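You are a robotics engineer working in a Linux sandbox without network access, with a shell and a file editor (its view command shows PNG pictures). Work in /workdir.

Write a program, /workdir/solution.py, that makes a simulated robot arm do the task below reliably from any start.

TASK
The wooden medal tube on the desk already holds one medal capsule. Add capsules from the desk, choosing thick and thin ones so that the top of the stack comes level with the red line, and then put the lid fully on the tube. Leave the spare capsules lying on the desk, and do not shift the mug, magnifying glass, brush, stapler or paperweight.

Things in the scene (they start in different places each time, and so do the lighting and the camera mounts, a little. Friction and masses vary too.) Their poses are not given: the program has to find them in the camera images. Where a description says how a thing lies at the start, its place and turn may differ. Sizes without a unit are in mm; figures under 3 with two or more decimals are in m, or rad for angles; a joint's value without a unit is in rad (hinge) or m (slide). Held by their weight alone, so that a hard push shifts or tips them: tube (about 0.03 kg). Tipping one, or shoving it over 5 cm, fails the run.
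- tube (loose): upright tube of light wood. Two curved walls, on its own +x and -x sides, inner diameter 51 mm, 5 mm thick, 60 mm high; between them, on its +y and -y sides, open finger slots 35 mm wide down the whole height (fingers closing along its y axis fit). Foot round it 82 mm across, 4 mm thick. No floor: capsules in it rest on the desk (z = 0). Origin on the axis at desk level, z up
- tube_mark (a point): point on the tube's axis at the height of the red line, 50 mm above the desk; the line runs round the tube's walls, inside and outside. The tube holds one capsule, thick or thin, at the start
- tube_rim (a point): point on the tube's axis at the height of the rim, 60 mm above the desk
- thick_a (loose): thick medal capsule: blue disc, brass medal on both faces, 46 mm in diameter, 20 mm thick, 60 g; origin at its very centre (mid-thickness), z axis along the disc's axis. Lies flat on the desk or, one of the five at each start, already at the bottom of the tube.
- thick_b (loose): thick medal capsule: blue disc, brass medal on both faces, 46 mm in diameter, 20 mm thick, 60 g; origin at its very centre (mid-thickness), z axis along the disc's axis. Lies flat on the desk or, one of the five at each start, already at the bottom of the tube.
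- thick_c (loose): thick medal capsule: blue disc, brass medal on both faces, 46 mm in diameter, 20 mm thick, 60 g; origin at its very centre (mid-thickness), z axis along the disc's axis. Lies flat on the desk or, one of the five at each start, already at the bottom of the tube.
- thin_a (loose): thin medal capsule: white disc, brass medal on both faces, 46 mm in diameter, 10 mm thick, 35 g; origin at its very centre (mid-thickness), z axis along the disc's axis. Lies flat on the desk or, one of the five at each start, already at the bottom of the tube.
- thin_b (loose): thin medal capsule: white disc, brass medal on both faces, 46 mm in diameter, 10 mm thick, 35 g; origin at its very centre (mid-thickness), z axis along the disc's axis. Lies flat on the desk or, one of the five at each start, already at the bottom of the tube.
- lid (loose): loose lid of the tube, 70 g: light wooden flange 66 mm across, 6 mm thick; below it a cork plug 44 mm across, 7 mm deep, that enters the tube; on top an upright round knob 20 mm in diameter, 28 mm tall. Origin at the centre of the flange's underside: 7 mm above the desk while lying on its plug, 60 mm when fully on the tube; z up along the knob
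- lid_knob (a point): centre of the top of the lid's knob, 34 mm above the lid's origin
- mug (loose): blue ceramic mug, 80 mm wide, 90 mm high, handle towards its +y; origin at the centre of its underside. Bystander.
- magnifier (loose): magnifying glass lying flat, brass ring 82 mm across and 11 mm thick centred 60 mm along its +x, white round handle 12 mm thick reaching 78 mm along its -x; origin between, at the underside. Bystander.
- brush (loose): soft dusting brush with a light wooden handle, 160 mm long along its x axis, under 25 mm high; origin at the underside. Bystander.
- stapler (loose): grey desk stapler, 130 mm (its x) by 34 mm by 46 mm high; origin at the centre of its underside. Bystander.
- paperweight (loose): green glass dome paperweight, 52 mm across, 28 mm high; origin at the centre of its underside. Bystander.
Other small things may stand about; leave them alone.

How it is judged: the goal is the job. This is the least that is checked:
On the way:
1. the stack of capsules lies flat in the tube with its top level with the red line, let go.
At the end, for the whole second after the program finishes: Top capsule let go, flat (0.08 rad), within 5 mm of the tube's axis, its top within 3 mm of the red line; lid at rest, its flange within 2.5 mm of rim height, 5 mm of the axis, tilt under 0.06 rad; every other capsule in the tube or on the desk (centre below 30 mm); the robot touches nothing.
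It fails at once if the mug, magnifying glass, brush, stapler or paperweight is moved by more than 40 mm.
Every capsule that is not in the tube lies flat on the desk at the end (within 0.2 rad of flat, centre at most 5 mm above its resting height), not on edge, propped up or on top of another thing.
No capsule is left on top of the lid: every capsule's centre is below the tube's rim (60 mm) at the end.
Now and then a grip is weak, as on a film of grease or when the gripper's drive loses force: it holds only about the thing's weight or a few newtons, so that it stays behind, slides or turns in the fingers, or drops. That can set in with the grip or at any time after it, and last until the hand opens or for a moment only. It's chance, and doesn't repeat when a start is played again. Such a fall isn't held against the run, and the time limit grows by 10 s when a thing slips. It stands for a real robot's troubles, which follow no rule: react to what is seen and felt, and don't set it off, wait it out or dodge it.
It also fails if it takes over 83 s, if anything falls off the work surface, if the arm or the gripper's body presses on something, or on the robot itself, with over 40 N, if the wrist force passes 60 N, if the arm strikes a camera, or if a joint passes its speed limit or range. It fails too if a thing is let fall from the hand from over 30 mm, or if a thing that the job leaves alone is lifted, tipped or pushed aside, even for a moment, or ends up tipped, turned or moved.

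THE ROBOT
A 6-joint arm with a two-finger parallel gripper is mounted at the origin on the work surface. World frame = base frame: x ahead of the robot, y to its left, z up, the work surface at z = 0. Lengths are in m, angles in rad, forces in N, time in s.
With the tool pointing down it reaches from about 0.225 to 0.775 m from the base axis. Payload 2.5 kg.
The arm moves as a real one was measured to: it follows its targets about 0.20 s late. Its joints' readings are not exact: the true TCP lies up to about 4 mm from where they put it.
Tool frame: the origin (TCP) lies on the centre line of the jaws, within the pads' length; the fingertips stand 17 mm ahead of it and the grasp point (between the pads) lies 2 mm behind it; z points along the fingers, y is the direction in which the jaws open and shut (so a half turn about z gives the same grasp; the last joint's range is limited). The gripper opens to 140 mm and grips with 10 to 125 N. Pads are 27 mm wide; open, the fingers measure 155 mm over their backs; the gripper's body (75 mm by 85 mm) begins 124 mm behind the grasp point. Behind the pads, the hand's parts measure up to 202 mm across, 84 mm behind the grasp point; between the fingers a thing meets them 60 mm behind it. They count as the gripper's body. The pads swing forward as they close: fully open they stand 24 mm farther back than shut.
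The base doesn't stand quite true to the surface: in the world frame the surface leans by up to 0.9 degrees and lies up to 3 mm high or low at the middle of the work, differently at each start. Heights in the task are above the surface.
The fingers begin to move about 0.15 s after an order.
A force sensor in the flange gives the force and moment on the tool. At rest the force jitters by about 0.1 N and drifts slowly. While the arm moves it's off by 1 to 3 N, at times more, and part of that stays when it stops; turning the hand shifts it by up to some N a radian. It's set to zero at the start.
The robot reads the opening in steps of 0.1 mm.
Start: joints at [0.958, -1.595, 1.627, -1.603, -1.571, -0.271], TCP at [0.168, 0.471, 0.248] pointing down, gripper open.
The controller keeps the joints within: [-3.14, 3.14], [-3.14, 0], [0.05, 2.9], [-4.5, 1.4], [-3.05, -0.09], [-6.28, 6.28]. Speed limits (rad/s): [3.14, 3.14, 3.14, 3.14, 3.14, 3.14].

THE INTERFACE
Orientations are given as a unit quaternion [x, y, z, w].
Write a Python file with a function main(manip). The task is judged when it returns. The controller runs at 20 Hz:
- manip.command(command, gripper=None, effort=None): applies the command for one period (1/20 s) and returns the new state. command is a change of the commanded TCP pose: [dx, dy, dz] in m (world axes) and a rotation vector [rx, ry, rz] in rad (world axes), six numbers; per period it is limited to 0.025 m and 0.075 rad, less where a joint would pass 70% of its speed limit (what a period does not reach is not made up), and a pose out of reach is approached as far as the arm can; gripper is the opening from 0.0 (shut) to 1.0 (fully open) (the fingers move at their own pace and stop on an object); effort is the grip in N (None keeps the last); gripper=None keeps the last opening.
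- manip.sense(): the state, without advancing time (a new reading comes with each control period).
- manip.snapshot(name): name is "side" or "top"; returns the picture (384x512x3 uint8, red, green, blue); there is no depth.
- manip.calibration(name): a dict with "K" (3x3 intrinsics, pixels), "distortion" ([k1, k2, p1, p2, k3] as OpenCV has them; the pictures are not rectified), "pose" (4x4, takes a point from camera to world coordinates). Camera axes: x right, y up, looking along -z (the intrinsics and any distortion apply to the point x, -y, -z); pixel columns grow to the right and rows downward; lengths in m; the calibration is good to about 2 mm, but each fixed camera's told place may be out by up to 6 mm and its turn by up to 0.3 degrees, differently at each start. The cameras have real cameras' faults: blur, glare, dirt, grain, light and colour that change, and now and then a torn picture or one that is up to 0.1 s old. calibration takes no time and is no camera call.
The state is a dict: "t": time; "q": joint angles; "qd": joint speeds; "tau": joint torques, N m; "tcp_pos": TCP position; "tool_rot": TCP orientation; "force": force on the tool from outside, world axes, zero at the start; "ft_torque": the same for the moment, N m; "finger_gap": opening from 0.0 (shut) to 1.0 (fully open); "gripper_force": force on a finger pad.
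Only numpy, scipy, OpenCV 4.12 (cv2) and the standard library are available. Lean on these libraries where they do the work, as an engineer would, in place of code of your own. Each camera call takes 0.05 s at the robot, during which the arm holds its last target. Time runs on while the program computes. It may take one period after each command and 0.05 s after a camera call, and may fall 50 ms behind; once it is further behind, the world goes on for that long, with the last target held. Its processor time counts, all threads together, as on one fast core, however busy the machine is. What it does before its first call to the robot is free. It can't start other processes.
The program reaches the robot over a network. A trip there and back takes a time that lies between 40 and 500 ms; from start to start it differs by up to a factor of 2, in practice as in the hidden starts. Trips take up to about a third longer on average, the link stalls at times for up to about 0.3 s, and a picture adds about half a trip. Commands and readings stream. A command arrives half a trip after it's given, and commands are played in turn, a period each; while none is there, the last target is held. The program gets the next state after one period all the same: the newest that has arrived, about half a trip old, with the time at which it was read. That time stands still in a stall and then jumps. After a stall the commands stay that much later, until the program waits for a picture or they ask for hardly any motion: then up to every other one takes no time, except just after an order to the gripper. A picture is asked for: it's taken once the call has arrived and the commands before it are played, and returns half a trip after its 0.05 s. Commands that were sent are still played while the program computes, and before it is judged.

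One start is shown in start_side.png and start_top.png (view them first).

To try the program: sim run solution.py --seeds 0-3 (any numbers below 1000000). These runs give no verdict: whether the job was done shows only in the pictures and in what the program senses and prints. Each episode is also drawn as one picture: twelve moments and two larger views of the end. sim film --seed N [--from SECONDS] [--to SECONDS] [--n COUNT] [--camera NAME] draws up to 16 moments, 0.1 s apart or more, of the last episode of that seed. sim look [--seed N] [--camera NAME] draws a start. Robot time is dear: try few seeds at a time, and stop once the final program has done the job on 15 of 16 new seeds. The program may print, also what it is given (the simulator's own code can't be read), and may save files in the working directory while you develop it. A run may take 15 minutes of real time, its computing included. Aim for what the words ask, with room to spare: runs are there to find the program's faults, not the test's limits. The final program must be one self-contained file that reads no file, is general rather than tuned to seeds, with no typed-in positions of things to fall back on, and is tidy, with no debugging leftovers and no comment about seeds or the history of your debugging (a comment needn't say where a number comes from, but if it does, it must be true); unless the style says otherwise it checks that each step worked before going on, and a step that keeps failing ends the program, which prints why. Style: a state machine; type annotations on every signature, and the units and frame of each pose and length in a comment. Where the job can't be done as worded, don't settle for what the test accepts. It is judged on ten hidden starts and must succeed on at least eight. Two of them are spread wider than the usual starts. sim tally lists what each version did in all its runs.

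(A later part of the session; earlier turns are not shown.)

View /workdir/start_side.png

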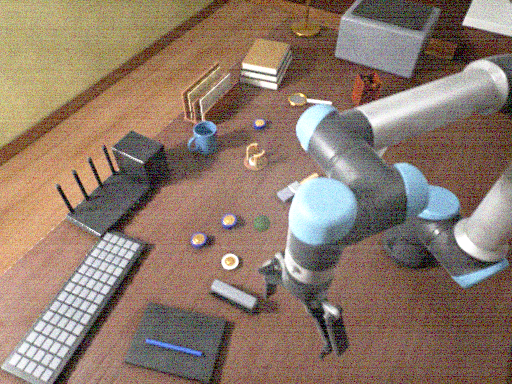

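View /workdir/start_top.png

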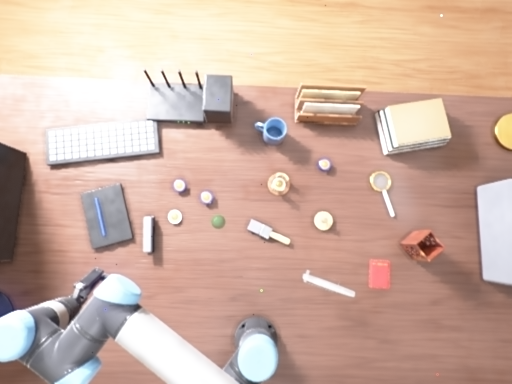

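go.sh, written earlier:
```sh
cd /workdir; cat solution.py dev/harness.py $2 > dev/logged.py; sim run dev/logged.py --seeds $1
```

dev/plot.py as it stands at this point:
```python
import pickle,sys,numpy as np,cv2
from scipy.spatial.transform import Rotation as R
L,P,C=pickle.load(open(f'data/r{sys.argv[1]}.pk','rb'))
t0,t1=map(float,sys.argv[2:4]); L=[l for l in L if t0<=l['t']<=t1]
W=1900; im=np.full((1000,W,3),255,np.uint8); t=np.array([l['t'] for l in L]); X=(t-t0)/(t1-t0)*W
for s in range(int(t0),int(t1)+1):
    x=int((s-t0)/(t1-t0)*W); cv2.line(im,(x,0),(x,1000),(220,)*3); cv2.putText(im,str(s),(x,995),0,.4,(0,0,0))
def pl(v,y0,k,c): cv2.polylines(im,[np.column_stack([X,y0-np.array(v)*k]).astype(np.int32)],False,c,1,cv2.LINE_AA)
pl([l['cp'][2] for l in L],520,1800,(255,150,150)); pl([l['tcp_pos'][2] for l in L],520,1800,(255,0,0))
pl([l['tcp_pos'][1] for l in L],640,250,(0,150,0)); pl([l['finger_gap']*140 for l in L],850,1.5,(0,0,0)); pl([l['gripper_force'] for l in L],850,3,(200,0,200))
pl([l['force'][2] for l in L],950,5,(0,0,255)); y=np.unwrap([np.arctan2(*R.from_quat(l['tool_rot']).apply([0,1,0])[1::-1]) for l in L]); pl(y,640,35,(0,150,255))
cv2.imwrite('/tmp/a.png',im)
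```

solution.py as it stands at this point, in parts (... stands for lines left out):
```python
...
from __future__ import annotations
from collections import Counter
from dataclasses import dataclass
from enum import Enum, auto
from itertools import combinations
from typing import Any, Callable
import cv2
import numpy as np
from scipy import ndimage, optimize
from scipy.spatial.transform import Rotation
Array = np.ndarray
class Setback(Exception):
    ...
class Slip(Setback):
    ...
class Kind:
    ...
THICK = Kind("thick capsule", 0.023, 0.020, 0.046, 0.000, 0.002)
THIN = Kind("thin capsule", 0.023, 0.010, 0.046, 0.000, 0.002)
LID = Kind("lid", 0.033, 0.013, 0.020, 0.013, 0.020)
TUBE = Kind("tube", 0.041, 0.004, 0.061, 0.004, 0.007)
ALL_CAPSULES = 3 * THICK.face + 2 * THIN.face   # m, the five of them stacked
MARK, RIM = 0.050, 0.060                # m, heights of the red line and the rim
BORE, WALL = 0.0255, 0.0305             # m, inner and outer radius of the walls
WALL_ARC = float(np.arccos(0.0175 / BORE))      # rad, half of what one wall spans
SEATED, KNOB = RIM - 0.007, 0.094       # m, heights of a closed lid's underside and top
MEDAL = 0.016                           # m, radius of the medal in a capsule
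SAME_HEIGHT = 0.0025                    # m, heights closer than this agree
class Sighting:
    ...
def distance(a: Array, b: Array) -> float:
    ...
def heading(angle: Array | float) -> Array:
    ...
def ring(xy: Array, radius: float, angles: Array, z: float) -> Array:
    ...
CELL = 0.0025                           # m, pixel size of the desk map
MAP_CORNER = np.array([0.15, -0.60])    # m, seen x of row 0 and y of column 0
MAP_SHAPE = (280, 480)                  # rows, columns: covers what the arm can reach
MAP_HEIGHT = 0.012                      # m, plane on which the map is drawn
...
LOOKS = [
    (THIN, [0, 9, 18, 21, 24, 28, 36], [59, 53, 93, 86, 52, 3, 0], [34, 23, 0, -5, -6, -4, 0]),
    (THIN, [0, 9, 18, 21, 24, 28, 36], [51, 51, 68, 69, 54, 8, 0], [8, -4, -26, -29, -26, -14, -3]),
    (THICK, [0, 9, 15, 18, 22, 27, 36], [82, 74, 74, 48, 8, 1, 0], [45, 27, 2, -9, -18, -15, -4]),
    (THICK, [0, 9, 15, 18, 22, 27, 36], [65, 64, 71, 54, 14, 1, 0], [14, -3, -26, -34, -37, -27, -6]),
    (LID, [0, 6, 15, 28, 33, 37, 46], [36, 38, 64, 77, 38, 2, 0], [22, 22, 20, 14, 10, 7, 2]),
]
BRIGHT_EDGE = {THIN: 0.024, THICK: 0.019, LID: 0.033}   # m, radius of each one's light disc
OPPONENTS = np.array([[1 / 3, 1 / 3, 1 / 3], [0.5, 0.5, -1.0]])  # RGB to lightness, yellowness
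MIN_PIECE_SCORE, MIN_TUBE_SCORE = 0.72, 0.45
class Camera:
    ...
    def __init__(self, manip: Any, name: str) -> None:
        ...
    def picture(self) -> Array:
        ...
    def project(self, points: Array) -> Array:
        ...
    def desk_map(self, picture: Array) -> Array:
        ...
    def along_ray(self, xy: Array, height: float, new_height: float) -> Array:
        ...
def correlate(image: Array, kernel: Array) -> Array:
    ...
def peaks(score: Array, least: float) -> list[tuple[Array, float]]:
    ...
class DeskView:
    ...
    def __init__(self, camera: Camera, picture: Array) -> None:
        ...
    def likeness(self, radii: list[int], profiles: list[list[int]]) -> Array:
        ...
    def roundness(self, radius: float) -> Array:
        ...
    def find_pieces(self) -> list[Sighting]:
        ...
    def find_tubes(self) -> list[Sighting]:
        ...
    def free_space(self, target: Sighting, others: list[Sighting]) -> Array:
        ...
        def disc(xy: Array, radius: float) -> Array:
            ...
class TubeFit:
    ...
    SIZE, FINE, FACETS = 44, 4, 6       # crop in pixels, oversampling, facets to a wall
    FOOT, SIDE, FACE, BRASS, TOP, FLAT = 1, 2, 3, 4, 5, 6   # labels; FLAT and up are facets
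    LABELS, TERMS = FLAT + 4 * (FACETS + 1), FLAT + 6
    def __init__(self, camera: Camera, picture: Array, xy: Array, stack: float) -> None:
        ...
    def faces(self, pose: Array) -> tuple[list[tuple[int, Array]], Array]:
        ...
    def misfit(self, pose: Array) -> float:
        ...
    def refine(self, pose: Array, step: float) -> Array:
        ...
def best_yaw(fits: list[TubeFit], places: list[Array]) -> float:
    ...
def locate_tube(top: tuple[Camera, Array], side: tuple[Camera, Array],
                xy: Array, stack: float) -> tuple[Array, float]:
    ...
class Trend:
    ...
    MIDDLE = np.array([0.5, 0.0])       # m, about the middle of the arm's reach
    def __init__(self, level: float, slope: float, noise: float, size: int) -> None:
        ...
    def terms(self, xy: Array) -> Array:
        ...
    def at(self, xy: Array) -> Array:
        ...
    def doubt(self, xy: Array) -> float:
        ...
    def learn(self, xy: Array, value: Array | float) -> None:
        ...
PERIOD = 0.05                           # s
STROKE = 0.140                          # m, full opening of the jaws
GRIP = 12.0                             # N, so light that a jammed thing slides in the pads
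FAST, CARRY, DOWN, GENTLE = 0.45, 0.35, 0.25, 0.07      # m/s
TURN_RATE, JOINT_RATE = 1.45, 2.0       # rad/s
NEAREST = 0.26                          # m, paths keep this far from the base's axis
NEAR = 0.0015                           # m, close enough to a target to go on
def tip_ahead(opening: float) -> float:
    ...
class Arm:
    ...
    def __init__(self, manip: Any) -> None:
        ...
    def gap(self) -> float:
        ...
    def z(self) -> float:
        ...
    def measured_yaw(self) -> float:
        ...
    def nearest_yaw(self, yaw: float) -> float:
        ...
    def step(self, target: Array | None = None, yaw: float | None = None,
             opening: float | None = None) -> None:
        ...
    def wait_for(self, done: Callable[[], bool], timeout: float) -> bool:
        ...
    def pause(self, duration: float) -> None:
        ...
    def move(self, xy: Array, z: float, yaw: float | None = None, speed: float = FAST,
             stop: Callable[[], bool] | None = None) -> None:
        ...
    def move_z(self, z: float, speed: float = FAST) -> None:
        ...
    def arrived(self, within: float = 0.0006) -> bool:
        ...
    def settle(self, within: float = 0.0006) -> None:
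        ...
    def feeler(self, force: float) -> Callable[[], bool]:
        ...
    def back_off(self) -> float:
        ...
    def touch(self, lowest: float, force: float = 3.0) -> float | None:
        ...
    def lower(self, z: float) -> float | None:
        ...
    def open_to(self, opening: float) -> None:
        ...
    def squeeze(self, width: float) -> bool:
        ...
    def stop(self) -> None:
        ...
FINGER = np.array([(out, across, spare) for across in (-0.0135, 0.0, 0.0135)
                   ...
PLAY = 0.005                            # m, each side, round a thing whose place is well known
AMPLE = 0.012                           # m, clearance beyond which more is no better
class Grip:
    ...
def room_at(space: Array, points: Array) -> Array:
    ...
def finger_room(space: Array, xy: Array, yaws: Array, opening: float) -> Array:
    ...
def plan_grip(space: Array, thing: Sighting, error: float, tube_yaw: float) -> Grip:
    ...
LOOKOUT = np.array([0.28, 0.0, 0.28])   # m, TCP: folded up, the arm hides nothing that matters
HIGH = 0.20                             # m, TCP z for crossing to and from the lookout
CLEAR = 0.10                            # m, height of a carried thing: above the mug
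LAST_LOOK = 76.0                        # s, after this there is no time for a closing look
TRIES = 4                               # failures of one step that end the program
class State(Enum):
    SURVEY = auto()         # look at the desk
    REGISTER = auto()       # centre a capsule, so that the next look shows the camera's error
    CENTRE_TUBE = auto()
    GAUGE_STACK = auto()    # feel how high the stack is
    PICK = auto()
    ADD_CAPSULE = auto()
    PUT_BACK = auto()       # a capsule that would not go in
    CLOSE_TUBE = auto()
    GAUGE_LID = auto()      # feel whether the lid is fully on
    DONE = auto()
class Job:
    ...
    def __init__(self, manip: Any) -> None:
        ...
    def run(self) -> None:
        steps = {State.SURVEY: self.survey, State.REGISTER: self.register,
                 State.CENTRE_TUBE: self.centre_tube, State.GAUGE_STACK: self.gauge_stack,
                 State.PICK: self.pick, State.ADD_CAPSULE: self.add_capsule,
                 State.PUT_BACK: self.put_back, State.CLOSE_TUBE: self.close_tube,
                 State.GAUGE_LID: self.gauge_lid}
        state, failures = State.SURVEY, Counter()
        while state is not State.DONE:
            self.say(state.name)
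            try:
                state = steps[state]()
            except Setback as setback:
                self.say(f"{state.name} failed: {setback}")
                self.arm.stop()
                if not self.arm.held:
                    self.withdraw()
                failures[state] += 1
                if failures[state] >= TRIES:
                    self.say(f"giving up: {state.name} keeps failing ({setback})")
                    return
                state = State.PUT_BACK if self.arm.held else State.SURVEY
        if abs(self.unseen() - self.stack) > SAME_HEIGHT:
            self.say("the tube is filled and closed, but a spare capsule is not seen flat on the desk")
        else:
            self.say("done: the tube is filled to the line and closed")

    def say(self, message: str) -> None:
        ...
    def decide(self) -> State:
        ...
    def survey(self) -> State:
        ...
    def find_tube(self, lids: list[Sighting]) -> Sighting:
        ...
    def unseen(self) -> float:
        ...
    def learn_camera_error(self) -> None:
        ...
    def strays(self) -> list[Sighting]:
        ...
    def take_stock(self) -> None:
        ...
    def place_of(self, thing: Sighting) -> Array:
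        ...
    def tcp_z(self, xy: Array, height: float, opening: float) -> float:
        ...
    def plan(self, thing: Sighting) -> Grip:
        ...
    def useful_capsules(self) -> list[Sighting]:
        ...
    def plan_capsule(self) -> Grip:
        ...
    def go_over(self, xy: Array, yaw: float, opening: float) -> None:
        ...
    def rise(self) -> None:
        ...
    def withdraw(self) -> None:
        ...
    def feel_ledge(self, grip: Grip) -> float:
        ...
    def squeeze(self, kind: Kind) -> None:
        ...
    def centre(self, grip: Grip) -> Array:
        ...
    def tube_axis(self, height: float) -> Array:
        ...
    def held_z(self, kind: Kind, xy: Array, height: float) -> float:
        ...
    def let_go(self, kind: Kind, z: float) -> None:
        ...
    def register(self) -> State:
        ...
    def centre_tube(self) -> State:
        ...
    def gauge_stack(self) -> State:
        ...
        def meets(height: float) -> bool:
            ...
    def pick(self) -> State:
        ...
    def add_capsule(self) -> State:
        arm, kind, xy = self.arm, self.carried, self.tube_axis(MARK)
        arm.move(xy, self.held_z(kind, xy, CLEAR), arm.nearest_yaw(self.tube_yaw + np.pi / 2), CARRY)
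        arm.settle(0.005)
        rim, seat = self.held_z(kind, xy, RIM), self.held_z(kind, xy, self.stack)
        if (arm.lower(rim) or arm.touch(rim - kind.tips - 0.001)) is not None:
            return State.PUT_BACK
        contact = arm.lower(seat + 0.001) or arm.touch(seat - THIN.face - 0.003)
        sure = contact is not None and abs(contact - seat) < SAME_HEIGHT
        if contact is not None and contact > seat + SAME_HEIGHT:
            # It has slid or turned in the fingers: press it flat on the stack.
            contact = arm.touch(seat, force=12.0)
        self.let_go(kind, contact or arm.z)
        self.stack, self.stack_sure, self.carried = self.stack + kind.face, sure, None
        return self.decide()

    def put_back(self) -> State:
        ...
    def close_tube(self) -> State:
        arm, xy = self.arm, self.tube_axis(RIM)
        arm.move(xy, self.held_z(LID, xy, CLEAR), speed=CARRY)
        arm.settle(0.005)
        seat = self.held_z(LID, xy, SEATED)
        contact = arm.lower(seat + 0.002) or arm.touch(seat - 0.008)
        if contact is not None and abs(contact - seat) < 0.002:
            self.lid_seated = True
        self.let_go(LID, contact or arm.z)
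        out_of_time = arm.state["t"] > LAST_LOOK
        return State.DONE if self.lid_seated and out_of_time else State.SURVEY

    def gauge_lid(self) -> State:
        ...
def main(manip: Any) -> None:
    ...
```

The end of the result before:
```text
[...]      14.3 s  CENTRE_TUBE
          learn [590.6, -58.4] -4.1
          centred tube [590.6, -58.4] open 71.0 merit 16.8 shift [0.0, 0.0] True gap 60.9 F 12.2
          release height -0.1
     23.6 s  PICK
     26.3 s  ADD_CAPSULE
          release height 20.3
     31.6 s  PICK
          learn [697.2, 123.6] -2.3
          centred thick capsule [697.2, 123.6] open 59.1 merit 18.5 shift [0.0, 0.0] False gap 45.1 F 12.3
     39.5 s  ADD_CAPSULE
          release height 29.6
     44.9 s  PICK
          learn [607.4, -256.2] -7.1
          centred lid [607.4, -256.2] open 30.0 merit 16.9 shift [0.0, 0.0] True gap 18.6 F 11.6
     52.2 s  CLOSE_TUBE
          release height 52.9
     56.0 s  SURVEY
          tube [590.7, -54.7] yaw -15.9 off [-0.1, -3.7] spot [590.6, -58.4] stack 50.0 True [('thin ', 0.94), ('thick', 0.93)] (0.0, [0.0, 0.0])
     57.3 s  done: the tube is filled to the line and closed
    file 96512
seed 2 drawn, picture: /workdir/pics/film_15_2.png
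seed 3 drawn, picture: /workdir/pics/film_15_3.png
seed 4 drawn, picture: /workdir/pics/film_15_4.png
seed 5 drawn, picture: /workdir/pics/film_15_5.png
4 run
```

```bash
cd /workdir; python3 dev/plot.py 09408 39 56; python3 -c "
import cv2,numpy as np
o=[]
for s in (2,3,4,5):
  a=cv2.imread(f'pics/film_15_{s}.png')[675:]; o.append(np.hstack([a[130:330,130:470],a[100:300,740:1020]]))
cv2.imwrite('/tmp/b.png',cv2.resize(np.vstack(o),None,fx=2.5,fy=2.5,interpolation=2))"
```

View /tmp/a.png

View /tmp/b.png

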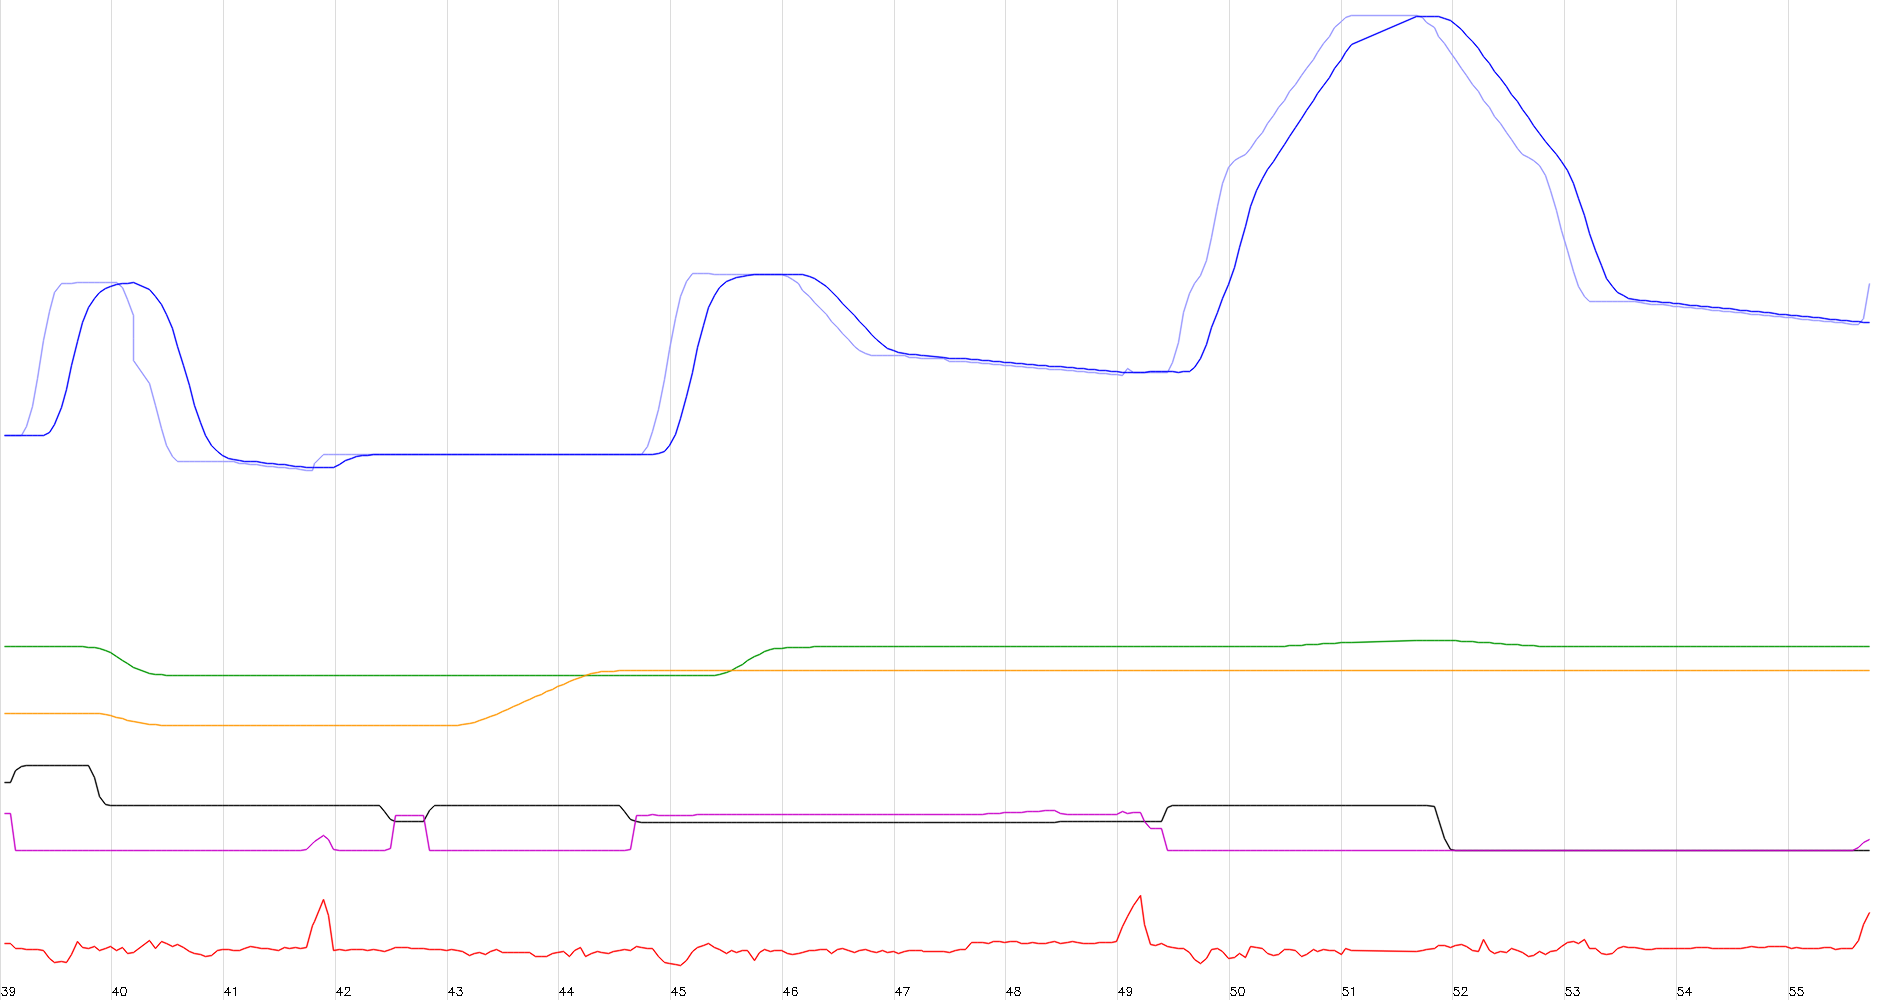

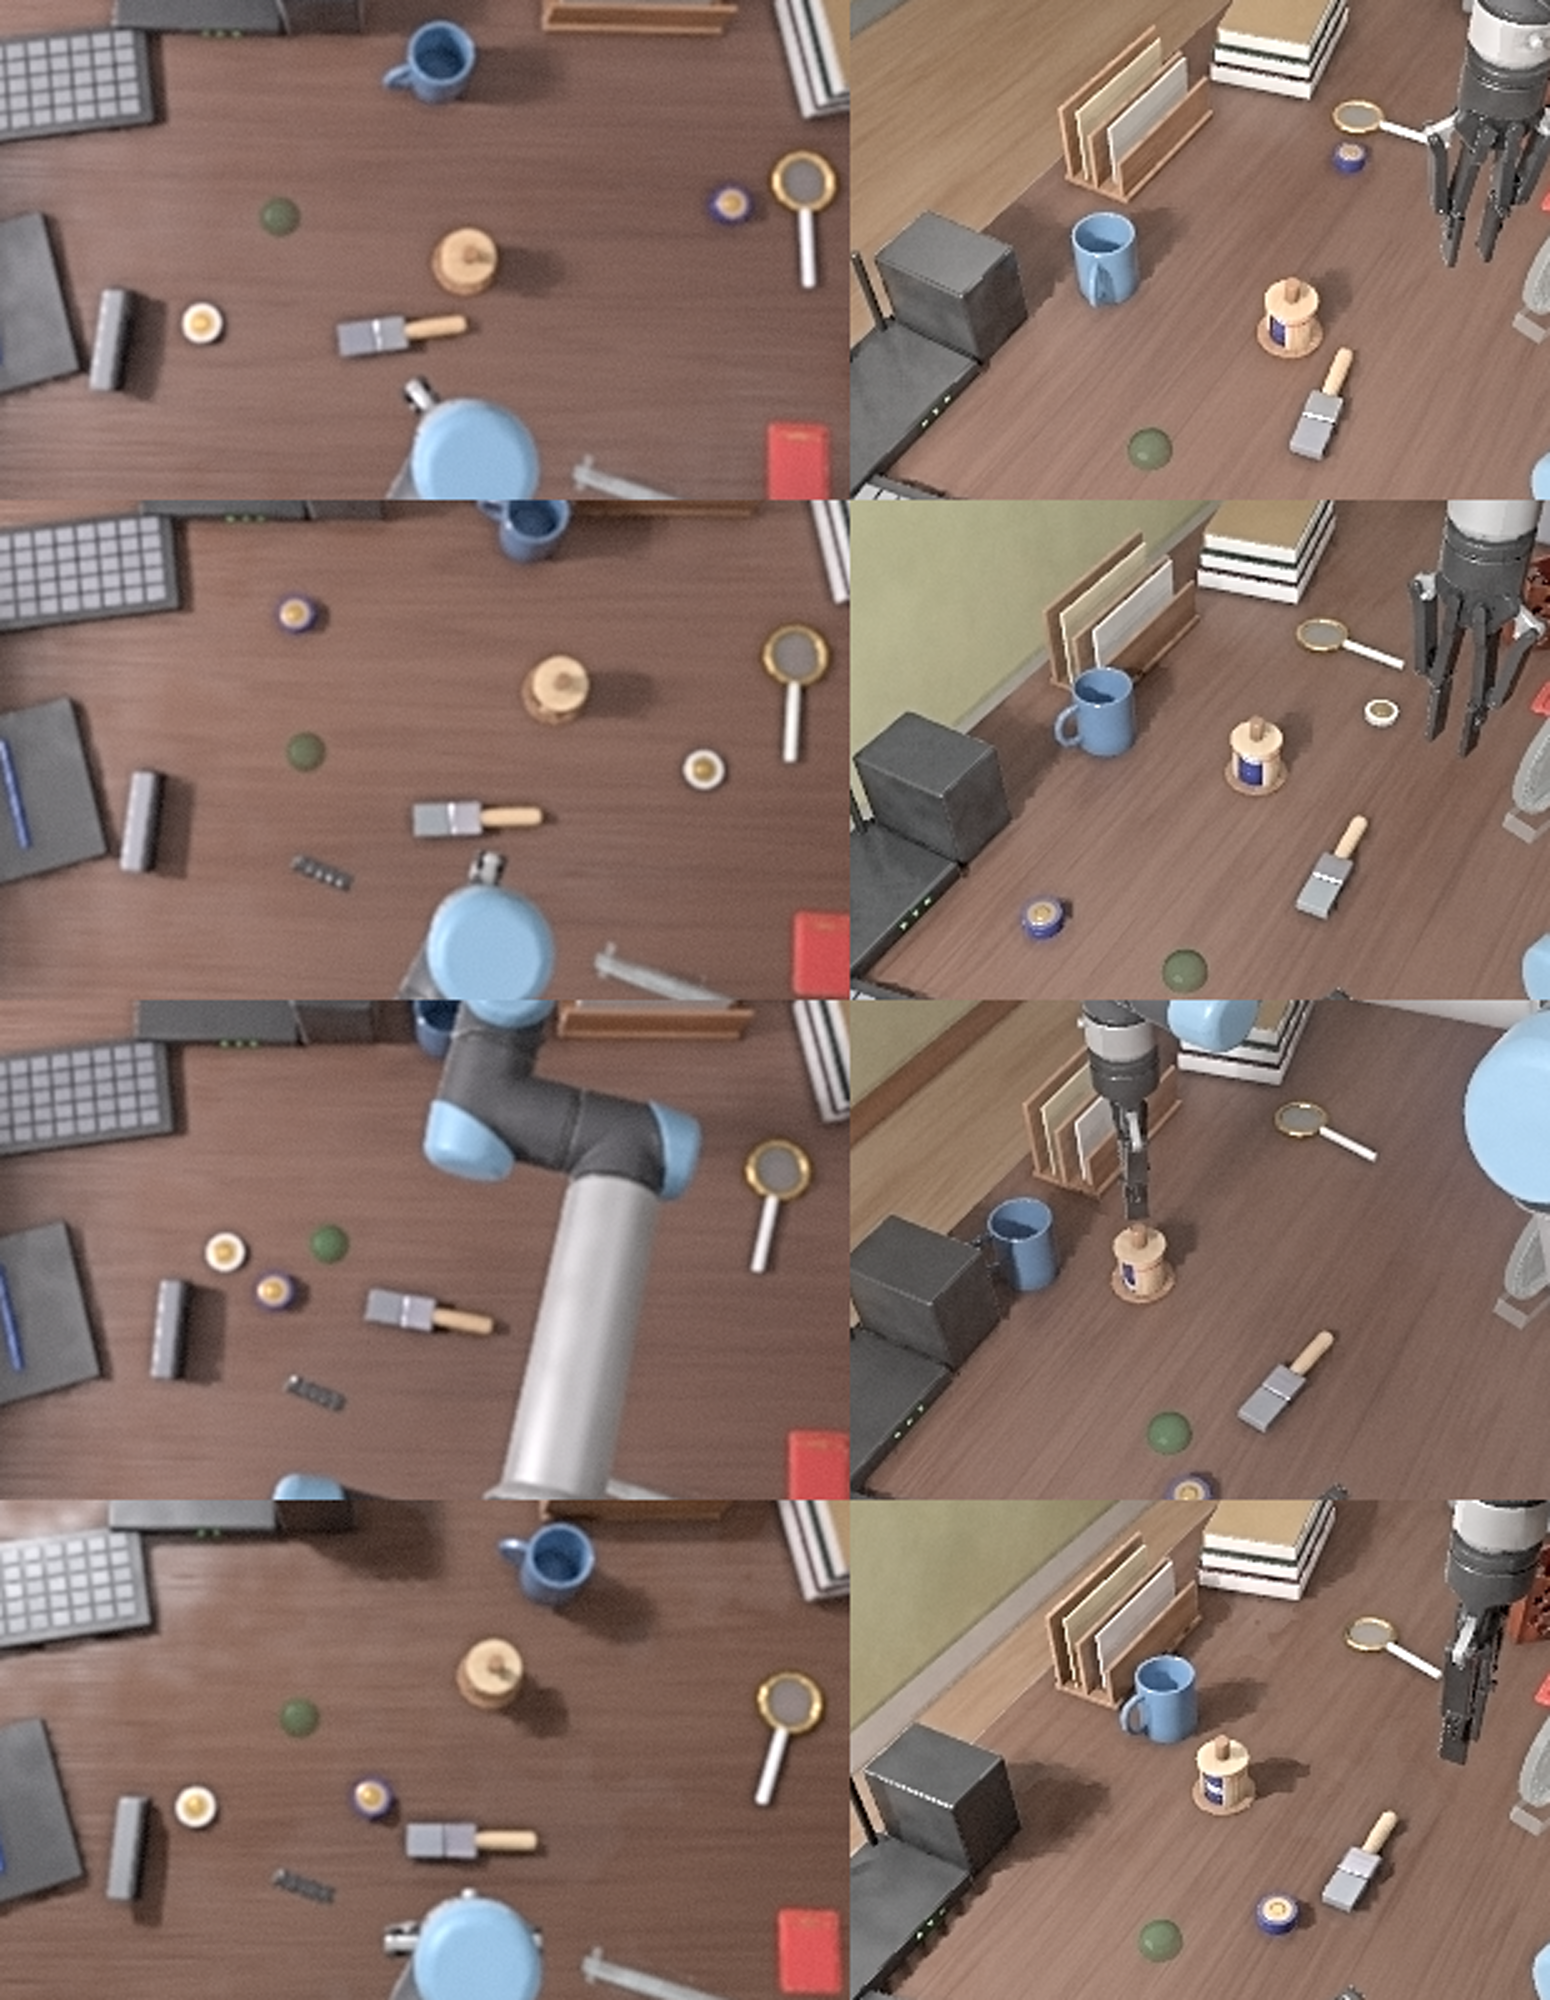

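```bash
cd /workdir; python3 - <<'E'
s=open('solution.py').read()
def R(a,b):
    global s
    assert s.count(a)==1,a
    s=s.replace(a,b)
R("arm.touch(seat - THIN.face - 0.003)","arm.touch(seat - 0.003)")
R("arm.touch(seat - 0.008)","arm.touch(seat - 0.003)")
R('''        if abs(self.unseen() - self.stack) > SAME_HEIGHT:''','''        self.arm.wait_for(lambda: self.arm.arrived(0.005), 1.0)
        if abs(self.unseen() - self.stack) > SAME_HEIGHT:''')
open('solution.py','w').write(s)
E
cat > dev/inj_base.py <<'E'

def _drop_when(cond):
    """open the jaws once when cond(job) holds, then close them again"""
    st={'n':0}
    old=_Log.command
    def cmd(s,*a):
        if st['n']==0 and s.job.arm.held and cond(s.job): st['n']=1; print('   INJECT drop',s.job.arm.state['t'])
        if 0<st['n']<=6:
            st['n']+=1; return old(s,a[0],(s.job.arm.held.width+0.006)/.14 if st['n']<=6 and s.job.arm.held else s.job.arm.opening/.14,12)
        return old(s,*a)
    _Log.command=cmd
def _offset_once(name,d):
    old=getattr(Job,name); st={'n':0}
    def f(j):
        if st['n']: return old(j)
        st['n']=1; print('   INJECT offset'); ta=j.tube_axis
        j.tube_axis=lambda h: ta(h)+d*heading(j.tube_yaw)
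        try: return old(j)
        finally: del j.tube_axis
    setattr(Job,name,f)
E
(cat dev/inj_base.py; echo "_offset_once('close_tube',0.007); _drop_when(lambda j:j.stack>.025 and j.stack<.045 and distance(j.arm.target[:2],j.tube_spot)<.003 and j.arm.target[2]<.085)") > dev/iA.py
(cat dev/inj_base.py; echo "_offset_once('add_capsule',0.0045)") > dev/iB.py
(cat dev/inj_base.py; echo "_drop_when(lambda j:distance(j.arm.target[:2],j.spot)>.02)") > dev/iC.py
sh dev/go.sh 6 dev/iA.py; sh dev/go.sh 7 dev/iB.py; sh dev/go.sh 8 dev/iC.py
```

```text
seed 6: ran (73.57 s, 0.6 s of it while the program computed)
  peaks (forces smoothed over 0.04 s; joint_speed as a share of its limit): {'wrist_N': 14.93, 'joint_speed': 0.55}
  printed:
      0.0 s  SURVEY
          tube [560.1, 16.9] yaw 0.0 off [0.0, 0.0] spot None stack 20.0 True [('thin ', 0.92), ('thin ', 0.91), ('thick', 0.88), ('thick', 0.83)] (0.94, [47.9, -310.3])
      0.0 s  REGISTER
          learn [546.0, -140.3] -0.0
          centred thick capsule [546.0, -140.3] open 78.2 merit 28.1 shift [0.0, 0.0] True gap 45.1 F 12.1
          release height -0.0
     10.1 s  SURVEY
          learn [545.0, -139.2] [0.9, -1.1]
          tube [558.7, 17.0] yaw -9.1 off [0.9, -1.1] spot None stack 20.0 True [('thin ', 0.9), ('thin ', 0.9), ('thick', 0.87), ('thick', 0.82)] (0.94, [49.0, -309.7])
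     11.3 s  CENTRE_TUBE
          learn [559.6, 15.9] -0.1
          centred tube [559.6, 15.9] open 71.0 merit 16.2 shift [0.0, 0.0] True gap 61.1 F 11.7
          release height -0.0
     20.1 s  PICK
     23.1 s  ADD_CAPSULE
          release height 20.5
     28.2 s  PICK
          learn [610.7, 359.6] -0.1
          centred thin capsule [610.7, 359.6] open 60.5 merit 19.2 shift [0.0, 0.0] False gap 44.7 F 12.5
     36.4 s  ADD_CAPSULE
       INJECT drop 38.7417
     39.3 s  ADD_CAPSULE failed: the thin capsule slipped out of the hand
     40.0 s  SURVEY
          tube [559.5, 15.9] yaw -10.1 off [0.9, -1.1] spot None stack 50.0 False [('thin ', 0.91), ('thick', 0.82)] (0.94, [48.1, -308.5])
     41.2 s  CENTRE_TUBE
          learn [560.4, 14.7] -0.1
          centred tube [560.4, 14.7] open 71.0 merit 16.2 shift [0.0, 0.0] True gap 61.1 F 11.7
          release height -0.0
     49.7 s  GAUGE_STACK
     55.2 s  PICK
          learn [608.6, -293.8] -1.9
          centred lid [608.6, -293.8] open 30.0 merit 16.3 shift [0.0, 0.0] True gap 18.6 F 11.6
     62.4 s  CLOSE_TUBE
       INJECT offset
          release height 59.4
     65.4 s  SURVEY
          tube [559.5, 15.9] yaw -10.1 off [0.9, -1.1] spot [560.4, 14.7] stack 50.0 True [('thin ', 0.91), ('thick', 0.82)] (0.0, [0.0, 0.0])
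     66.6 s  GAUGE_LID
     72.2 s  done: the tube is filled to the line and closed
    file 27712
seed 6 drawn, picture: /workdir/pics/film_16_6.png
1 run
seed 7: ran (80.59 s, 0.68 s of it while the program computed)
  peaks (forces smoothed over 0.04 s; joint_speed as a share of its limit): {'wrist_N': 16.3, 'joint_speed': 0.45}
  printed:
      0.0 s  SURVEY
          tube [524.7, -15.6] yaw 0.0 off [0.0, 0.0] spot None stack 10.0 True [('thin ', 0.94), ('thick', 0.93), ('thick', 0.93), ('thick', 0.92)] (0.94, [-30.2, -284.2])
      0.0 s  REGISTER
          learn [649.5, 151.8] 1.4
          centred thick capsule [649.5, 151.8] open 78.3 merit 28.2 shift [0.0, 0.0] True gap 45.1 F 12.2
          release height 0.0
      8.8 s  SURVEY
          learn [648.2, 154.6] [1.3, -2.7]
          tube [522.6, -16.0] yaw -21.4 off [1.3, -2.6] spot None stack 10.0 True [('thin ', 0.94), ('thick', 0.93), ('thick', 0.93), ('thick', 0.93)] (0.93, [-28.2, -283.7])
     10.1 s  CENTRE_TUBE
          learn [523.9, -18.6] -1.0
          centred tube [523.9, -18.6] open 71.0 merit 16.6 shift [0.0, 0.0] True gap 60.8 F 12.2
          release height -0.2
     19.0 s  PICK
     22.0 s  ADD_CAPSULE
       INJECT offset
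     24.6 s  PUT_BACK
          release height 0.0
     29.6 s  PUT_BACK failed: the thick capsule met the rim and was put back
     30.5 s  SURVEY
          tube [522.7, -16.1] yaw -21.3 off [1.3, -2.6] spot None stack 10.0 True [('thin ', 0.95), ('thick', 0.93), ('thick', 0.92), ('thick', 0.91)] (0.93, [-28.2, -283.6])
     31.8 s  CENTRE_TUBE
          learn [524.0, -18.7] -1.0
          centred tube [524.0, -18.7] open 71.0 merit 16.6 shift [0.0, 0.0] True gap 60.9 F 12.2
          release height -0.1
     39.2 s  PICK
          learn [649.8, 151.8] 1.4
          centred thick capsule [649.8, 151.8] open 56.0 merit 15.6 shift [0.0, 0.0] True gap 45.1 F 12.2
     45.0 s  ADD_CAPSULE
          release height 9.9
     50.4 s  PICK
          learn [684.0, -181.8] -2.6
          centred thick capsule [684.0, -181.8] open 57.4 merit 16.5 shift [0.0, 0.0] False gap 45.1 F 12.2
     58.0 s  ADD_CAPSULE
          release height 29.9
     63.3 s  PICK
          learn [495.7, -302.3] -5.1
          centred lid [495.7, -302.3] open 34.0 merit 19.0 shift [0.0, 0.0] True gap 18.8 F 11.6
     70.0 s  CLOSE_TUBE
          release height 56.0
     73.0 s  SURVEY
          tube [522.7, -16.1] yaw -21.3 off [1.3, -2.6] spot [524.0, -18.7] stack 50.0 True [('thin ', 0.94), ('thick', 0.93)] (0.0, [0.0, 0.0])
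     74.1 s  GAUGE_LID
     79.2 s  done: the tube is filled to the line and closed
    file 17888
seed 7 drawn, picture: /workdir/pics/film_17_7.png
1 run
seed 8: ran (68.0 s, 0.79 s of it while the program computed)
  peaks (forces smoothed over 0.04 s; joint_speed as a share of its limit): {'wrist_N': 18.5, 'joint_speed': 0.57}
  printed:
      0.0 s  SURVEY
          tube [504.6, -45.6] yaw 0.0 off [0.0, 0.0] spot None stack 20.0 True [('thin ', 0.94), ('thin ', 0.93), ('thick', 0.9), ('thick', 0.88)] (0.91, [21.0, 419.4])
      0.0 s  REGISTER
          learn [466.6, -257.8] -1.2
          centred thin capsule [466.6, -257.8] open 78.5 merit 28.2 shift [0.0, 0.0] True gap 44.7 F 12.5
          release height -0.0
     10.9 s  SURVEY
          learn [468.1, -258.5] [-1.5, 0.7]
          tube [503.5, -45.4] yaw 19.9 off [-1.4, 0.7] spot None stack 20.0 True [('thin ', 0.94), ('thin ', 0.94), ('thick', 0.9), ('thick', 0.88)] (0.91, [22.6, 419.1])
     12.2 s  CENTRE_TUBE
          learn [502.1, -44.7] -2.0
          centred tube [502.1, -44.7] open 71.0 merit 16.6 shift [0.0, 0.0] True gap 60.9 F 11.8
          release height -0.1
     21.6 s  PICK
     24.3 s  ADD_CAPSULE
       INJECT drop 24.475
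     25.1 s  ADD_CAPSULE failed: the thin capsule slipped out of the hand
     26.0 s  SURVEY
          tube [503.1, -43.9] yaw 20.7 off [-1.4, 0.7] spot [502.1, -44.7] stack 20.0 True [('thin ', 0.95), ('thin ', 0.95), ('thick', 0.9), ('thick', 0.88)] (0.9, [22.6, 417.6])
     27.1 s  PICK
          learn [476.6, -212.3] -1.5
          centred thin capsule [476.6, -212.3] open 56.0 merit 15.6 shift [0.0, 0.0] True gap 44.7 F 12.5
     35.4 s  ADD_CAPSULE
          release height 17.8
     41.4 s  PICK
          learn [522.3, 253.1] -2.6
          centred thick capsule [522.3, 253.1] open 60.5 merit 19.3 shift [0.0, 0.0] True gap 45.1 F 12.2
     48.3 s  ADD_CAPSULE
          release height 30.1
     53.8 s  PICK
          learn [524.4, 374.4] -3.1
          centred lid [524.4, 374.4] open 36.8 merit 20.4 shift [0.0, 0.0] True gap 18.6 F 11.6
     60.8 s  CLOSE_TUBE
          release height 52.9
     64.9 s  SURVEY
          tube [503.1, -43.9] yaw 20.7 off [-1.4, 0.7] spot [502.1, -44.7] stack 50.0 True [('thin ', 0.95), ('thick', 0.88)] (0.0, [0.0, 0.0])
     66.6 s  done: the tube is filled to the line and closed
    file 47296
seed 8 drawn, picture: /workdir/pics/film_18_8.png
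1 run
```

```bash
cd /workdir; cat > dev/dump.py <<'E'
import pickle,sys,numpy as np
L,P,C=pickle.load(open(f'data/r{sys.argv[1]}.pk','rb')); np.set_printoptions(precision=2,suppress=True)
for l in L[::int(sys.argv[4])]:
    if float(sys.argv[2])<=l['t']<=float(sys.argv[3]): print('%.2f c%.1f z%.1f'%(l['t'],l['cp'][2]*1e3,l['tcp_pos'][2]*1e3),l['force'],l['ft_torque'],'%.1f %.1f'%(l['finger_gap']*140,l['gripper_force']))
E
python3 dev/dump.py 17888 69.2 73 2; echo; python3 dev/dump.py 47296 34.6 41.2 3
cat > dev/ends.py <<'E'
import cv2,numpy as np,glob,sys,os
o=[]
for s in sys.argv[1:]:
  f=max(glob.glob(f'pics/film_*_{s}.png'),key=os.path.getmtime); a=cv2.imread(f)[675:]; z=np.hstack([a[130:330,130:470],a[100:300,740:1020]]); cv2.putText(z,s,(3,15),0,.6,(255,255,255),2); o.append(z)
if len(o)%2:o.append(o[0]*0)
cv2.imwrite('/tmp/b.png',cv2.resize(np.vstack([np.hstack(o[i:i+2]) for i in range(0,len(o),2)]),None,fx=1.6,fy=1.6,interpolation=2))
E
python3 dev/ends.py 6 7 8; sim tally
```

View /tmp/b.png

```text
69.25 c31.9 z31.9 [-0.32 -3.89 -0.31] [-0.09  0.03 -0.05] 29.9 0.0
69.35 c31.9 z31.9 [-0.3  -3.82 -0.08] [-0.08  0.03 -0.03] 22.8 0.0
69.46 c31.9 z32.0 [-0.51 -3.54  1.01] [-0.06  0.08 -0.03] 18.8 11.6
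69.55 c36.1 z32.0 [-0.41 -3.83  0.71] [-0.06  0.06 -0.04] 18.8 11.6
69.66 c57.0 z32.1 [-0.04 -3.99 -1.  ] [-0.1   0.01 -0.05] 18.6 11.7
69.75 c90.4 z34.8 [-0.16 -3.02 -2.95] [-0.1   0.01 -0.04] 18.6 11.7
69.86 c119.7 z48.8 [-1.01 -3.12 -3.38] [-0.06  0.04 -0.02] 18.6 11.7
69.95 c132.2 z70.6 [-0.75 -2.58 -2.88] [-0.1   0.04 -0.03] 18.6 11.7
70.06 c132.4 z99.4 [ 0.68 -3.46  0.45] [-0.09  0.03 -0.01] 18.6 11.7
70.15 c132.8 z116.9 [-0.86 -4.73  0.33] [-0.22  0.05 -0.03] 18.6 11.7
70.26 c133.2 z126.8 [-0.62 -6.54 -1.4 ] [-0.36  0.07 -0.05] 18.6 11.7
70.36 c133.6 z130.4 [-0.29 -4.77 -0.19] [-0.25  0.05 -0.03] 18.6 11.7
70.45 c134.0 z132.1 [-0.62 -4.42 -2.12] [-0.15  0.04 -0.04] 18.6 11.7
70.56 c134.5 z133.1 [-0.66 -4.56 -0.72] [-0.1   0.02 -0.03] 18.6 11.7
70.66 c134.9 z133.7 [-0.74 -3.63 -0.92] [-0.09  0.02 -0.04] 18.6 11.7
70.75 c135.3 z134.2 [-0.71 -3.21  0.17] [-0.09  0.03 -0.03] 18.6 11.7
70.85 c135.7 z134.6 [-1.33 -4.24  0.14] [-0.07  0.02 -0.03] 18.6 11.7
70.95 c135.9 z135.1 [-0.72 -3.25  0.38] [-0.02  0.   -0.03] 18.6 11.7
71.05 c135.9 z135.4 [-0.26 -1.96 -0.23] [ 0.15  0.   -0.03] 18.6 11.7
71.15 c135.9 z135.7 [-0.37 -2.35 -0.45] [ 0.16 -0.   -0.01] 18.6 11.7
71.26 c135.9 z135.8 [-0.3  -2.61 -0.35] [ 0.04  0.01 -0.03] 18.6 11.7
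71.36 c135.0 z135.8 [-0.46 -3.67 -0.82] [-0.04  0.02 -0.04] 18.6 11.7
71.46 c130.7 z135.8 [-0.51 -3.61 -0.8 ] [-0.07  0.03 -0.02] 18.6 11.7
71.55 c123.8 z135.2 [-0.97 -3.6  -0.24] [-0.09  0.03 -0.03] 18.6 11.7
71.66 c116.8 z132.3 [ 0.03 -3.81 -0.37] [-0.08  0.04 -0.04] 18.6 11.7
71.75 c109.9 z127.7 [-0.34 -3.51  0.64] [-0.08  0.01 -0.03] 18.6 11.7
71.85 c103.0 z121.6 [-0.43 -3.19 -0.34] [-0.07  0.02 -0.03] 18.6 11.7
71.96 c96.1 z114.4 [-0.64 -4.13 -0.18] [-0.05  0.02 -0.04] 18.6 11.7
72.06 c91.8 z107.6 [-0.29 -3.04 -0.45] [-0.07  0.03 -0.03] 18.6 11.7
72.15 c90.9 z101.4 [-0.05 -3.67 -0.76] [-0.08  0.01 -0.04] 18.6 11.7
72.26 c90.9 z95.6 [-0.77 -4.19 -0.89] [-0.07  0.01 -0.03] 18.6 11.7
72.36 c90.9 z92.7 [-0.33 -3.49 -0.55] [-0.07  0.01 -0.03] 18.8 10.4
72.46 c90.6 z91.9 [-4.69 -2.8  15.32] [ 0.16  1.42 -0.02] 18.6 12.2
72.56 c91.9 z92.0 [-5.35 -2.95 15.88] [ 0.22  1.56 -0.02] 18.6 12.1
72.65 c91.9 z92.2 [-1.7  -3.72  6.38] [-0.05  0.41 -0.03] 18.6 11.5
72.76 c91.9 z92.3 [-0.51 -3.94  4.52] [-0.12 -0.02 -0.03] 18.6 11.6
72.86 c91.9 z92.0 [-0.78 -3.48  0.17] [-0.08  0.02 -0.03] 29.7 0.0
72.95 c121.1 z91.9 [-0.57 -3.68  0.23] [-0.09  0.01 -0.02] 29.9 0.0
72.99 c135.2 z91.9 [-0.36 -3.52  0.02] [-0.07  0.01 -0.03] 29.9 0.0

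34.68 c16.0 z16.0 [-2.39  7.33 -0.48] [ 0.    0.01 -0.1 ] 56.0 0.0
34.83 c16.0 z16.0 [-2.44  7.39 -0.34] [ 0.01  0.   -0.08] 48.7 0.0
34.98 c16.0 z16.1 [-2.57  7.35  1.54] [ 0.06  0.06 -0.07] 44.7 12.5
35.13 c41.0 z16.1 [-2.26  7.06 -0.62] [-0.03 -0.04 -0.08] 44.7 12.4
35.28 c91.0 z23.6 [-2.91  7.55 -1.7 ] [ 0.01  0.01 -0.08] 44.7 12.4
35.43 c116.0 z54.6 [-3.    6.06 -0.61] [-0.    0.02 -0.06] 44.7 12.4
35.58 c116.0 z90.6 [-1.6   6.56  0.39] [-0.03  0.01 -0.07] 44.7 12.4
35.73 c115.8 z109.5 [-2.85  5.18 -0.34] [-0.25  0.07 -0.09] 44.7 12.4
35.88 c115.7 z114.5 [-1.19  4.18 -0.01] [-0.12  0.03 -0.07] 44.7 12.4
36.03 c115.6 z115.5 [-2.26  5.5  -0.2 ] [-0.01  0.02 -0.08] 44.7 12.4
36.18 c115.6 z115.7 [-2.33  5.87 -0.3 ] [ 0.22 -0.02 -0.08] 44.7 12.4
36.33 c115.6 z115.6 [-2.92  5.85  0.06] [ 0.18 -0.02 -0.06] 44.7 12.4
36.48 c114.8 z115.6 [-2.88  4.84 -0.82] [ 0.04  0.   -0.07] 44.7 12.4
36.63 c107.3 z115.4 [-2.93  4.45 -0.31] [ 0.03  0.02 -0.06] 44.7 12.4
36.78 c97.3 z112.5 [-2.55  4.53  0.09] [ 0.02  0.02 -0.05] 44.7 12.4
36.93 c87.3 z104.9 [-2.63  4.5   0.42] [ 0.    0.02 -0.06] 44.7 12.4
37.08 c78.1 z95.5 [-2.76  4.88  0.32] [ 0.02  0.04 -0.05] 44.7 12.4
37.23 c75.6 z85.8 [-3.25  4.15 -0.2 ] [ 0.    0.01 -0.06] 44.7 12.4
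37.38 c75.6 z78.8 [-2.79  5.08 -0.43] [ 0.02  0.02 -0.09] 44.7 12.4
37.53 c75.4 z76.3 [-2.75  4.68 -0.26] [ 0.    0.01 -0.05] 44.7 12.4
37.68 c74.4 z75.7 [-2.88  4.82 -0.13] [ 0.01  0.02 -0.08] 44.7 12.4
37.83 c73.9 z75.1 [-3.06  4.86 -0.21] [ 0.01  0.02 -0.06] 44.7 12.4
37.98 c73.2 z74.4 [-2.82  4.97 -0.14] [ 0.01  0.   -0.07] 44.7 12.4
38.13 c72.6 z73.7 [-2.53  4.7   0.15] [-0.01  0.02 -0.07] 44.7 12.4
38.28 c71.9 z73.1 [-2.78  4.9   0.07] [ 0.02  0.03 -0.06] 44.7 12.4
38.43 c71.2 z72.4 [-2.51  5.02  0.11] [ 0.01  0.03 -0.08] 44.7 12.4
38.58 c66.0 z71.7 [-2.57  4.69 -0.11] [ 0.01  0.01 -0.06] 44.7 12.4
38.73 c55.7 z70.0 [-2.55  4.88 -0.06] [ 0.01  0.02 -0.08] 44.7 12.4
38.88 c45.3 z63.1 [-2.52  4.29 -0.08] [ 0.    0.02 -0.07] 44.7 12.4
39.03 c37.5 z53.7 [-2.78  4.61  0.48] [ 0.01  0.03 -0.06] 44.7 12.4
39.17 c36.6 z44.6 [-2.62  5.21 -0.4 ] [ 0.01  0.01 -0.06] 44.7 12.4
39.33 c36.6 z38.8 [-2.58  5.16 -0.22] [-0.    0.03 -0.08] 44.7 12.4
39.48 c35.9 z37.1 [-2.68  4.77 -0.29] [-0.    0.03 -0.07] 44.7 12.4
39.63 c35.3 z36.6 [-2.94  4.53 -0.04] [ 0.    0.03 -0.07] 44.7 12.4
39.78 c34.7 z35.8 [-3.18  4.83  0.63] [ 0.03  0.07 -0.06] 44.7 12.5
39.80 c34.4 z35.8 [-3.24  4.74  1.07] [ 0.02  0.07 -0.07] 44.7 12.5
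40.08 c33.6 z34.9 [-2.66  4.85  1.46] [ 0.11  0.07 -0.07] 44.7 13.1
40.23 c33.2 z34.4 [-2.71  4.83  1.83] [ 0.12  0.07 -0.06] 44.7 13.4
40.38 c32.6 z33.8 [-2.74  5.18  1.85] [ 0.12  0.06 -0.07] 44.7 13.8
40.52 c32.1 z33.4 [-2.91  4.93  4.23] [ 0.02  0.13 -0.06] 44.7 15.3
40.68 c33.4 z33.2 [-3.18  4.83  8.92] [-0.13  0.15 -0.09] 44.7 17.9
40.83 c33.4 z33.5 [-2.53  4.52  0.4 ] [-0.02  0.02 -0.06] 44.7 14.3
40.98 c33.4 z33.4 [-2.69  4.71  0.11] [ 0.02  0.02 -0.06] 55.7 0.0
41.13 c62.4 z33.4 [-2.49  4.94  0.15] [ 0.01  0.01 -0.06] 56.0 0.0
version 1, dev/collect.py: 8 runs, on seeds 0-7; peak wrist force 0 N, highest fall 0 mm, largest shift of a thing to be left alone 0 mm
version 2, dev/mech.py: 1 runs, on seeds 0; peak wrist force 44 N, highest fall 0 mm, largest shift of a thing to be left alone 0 mm
version 3, dev/logged.py: 2 runs, on seeds 0-1; peak wrist force 20 N, highest fall 0 mm, largest shift of a thing to be left alone 0 mm
version 4, dev/logged.py: 4 runs, on seeds 2-5; peak wrist force 22 N, highest fall 0 mm, largest shift of a thing to be left alone 0 mm
version 5, dev/logged.py: 1 runs, on seeds 6; peak wrist force 15 N, highest fall 15 mm, largest shift of a thing to be left alone 0 mm
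version 6, dev/logged.py: 1 runs, on seeds 7; peak wrist force 16 N, highest fall 0 mm, largest shift of a thing to be left alone 0 mm
version 7, dev/logged.py: 1 runs, on seeds 8; peak wrist force 18 N, highest fall 64 mm, largest shift of a thing to be left alone 0 mm
The program as it stands hasn't run.
```

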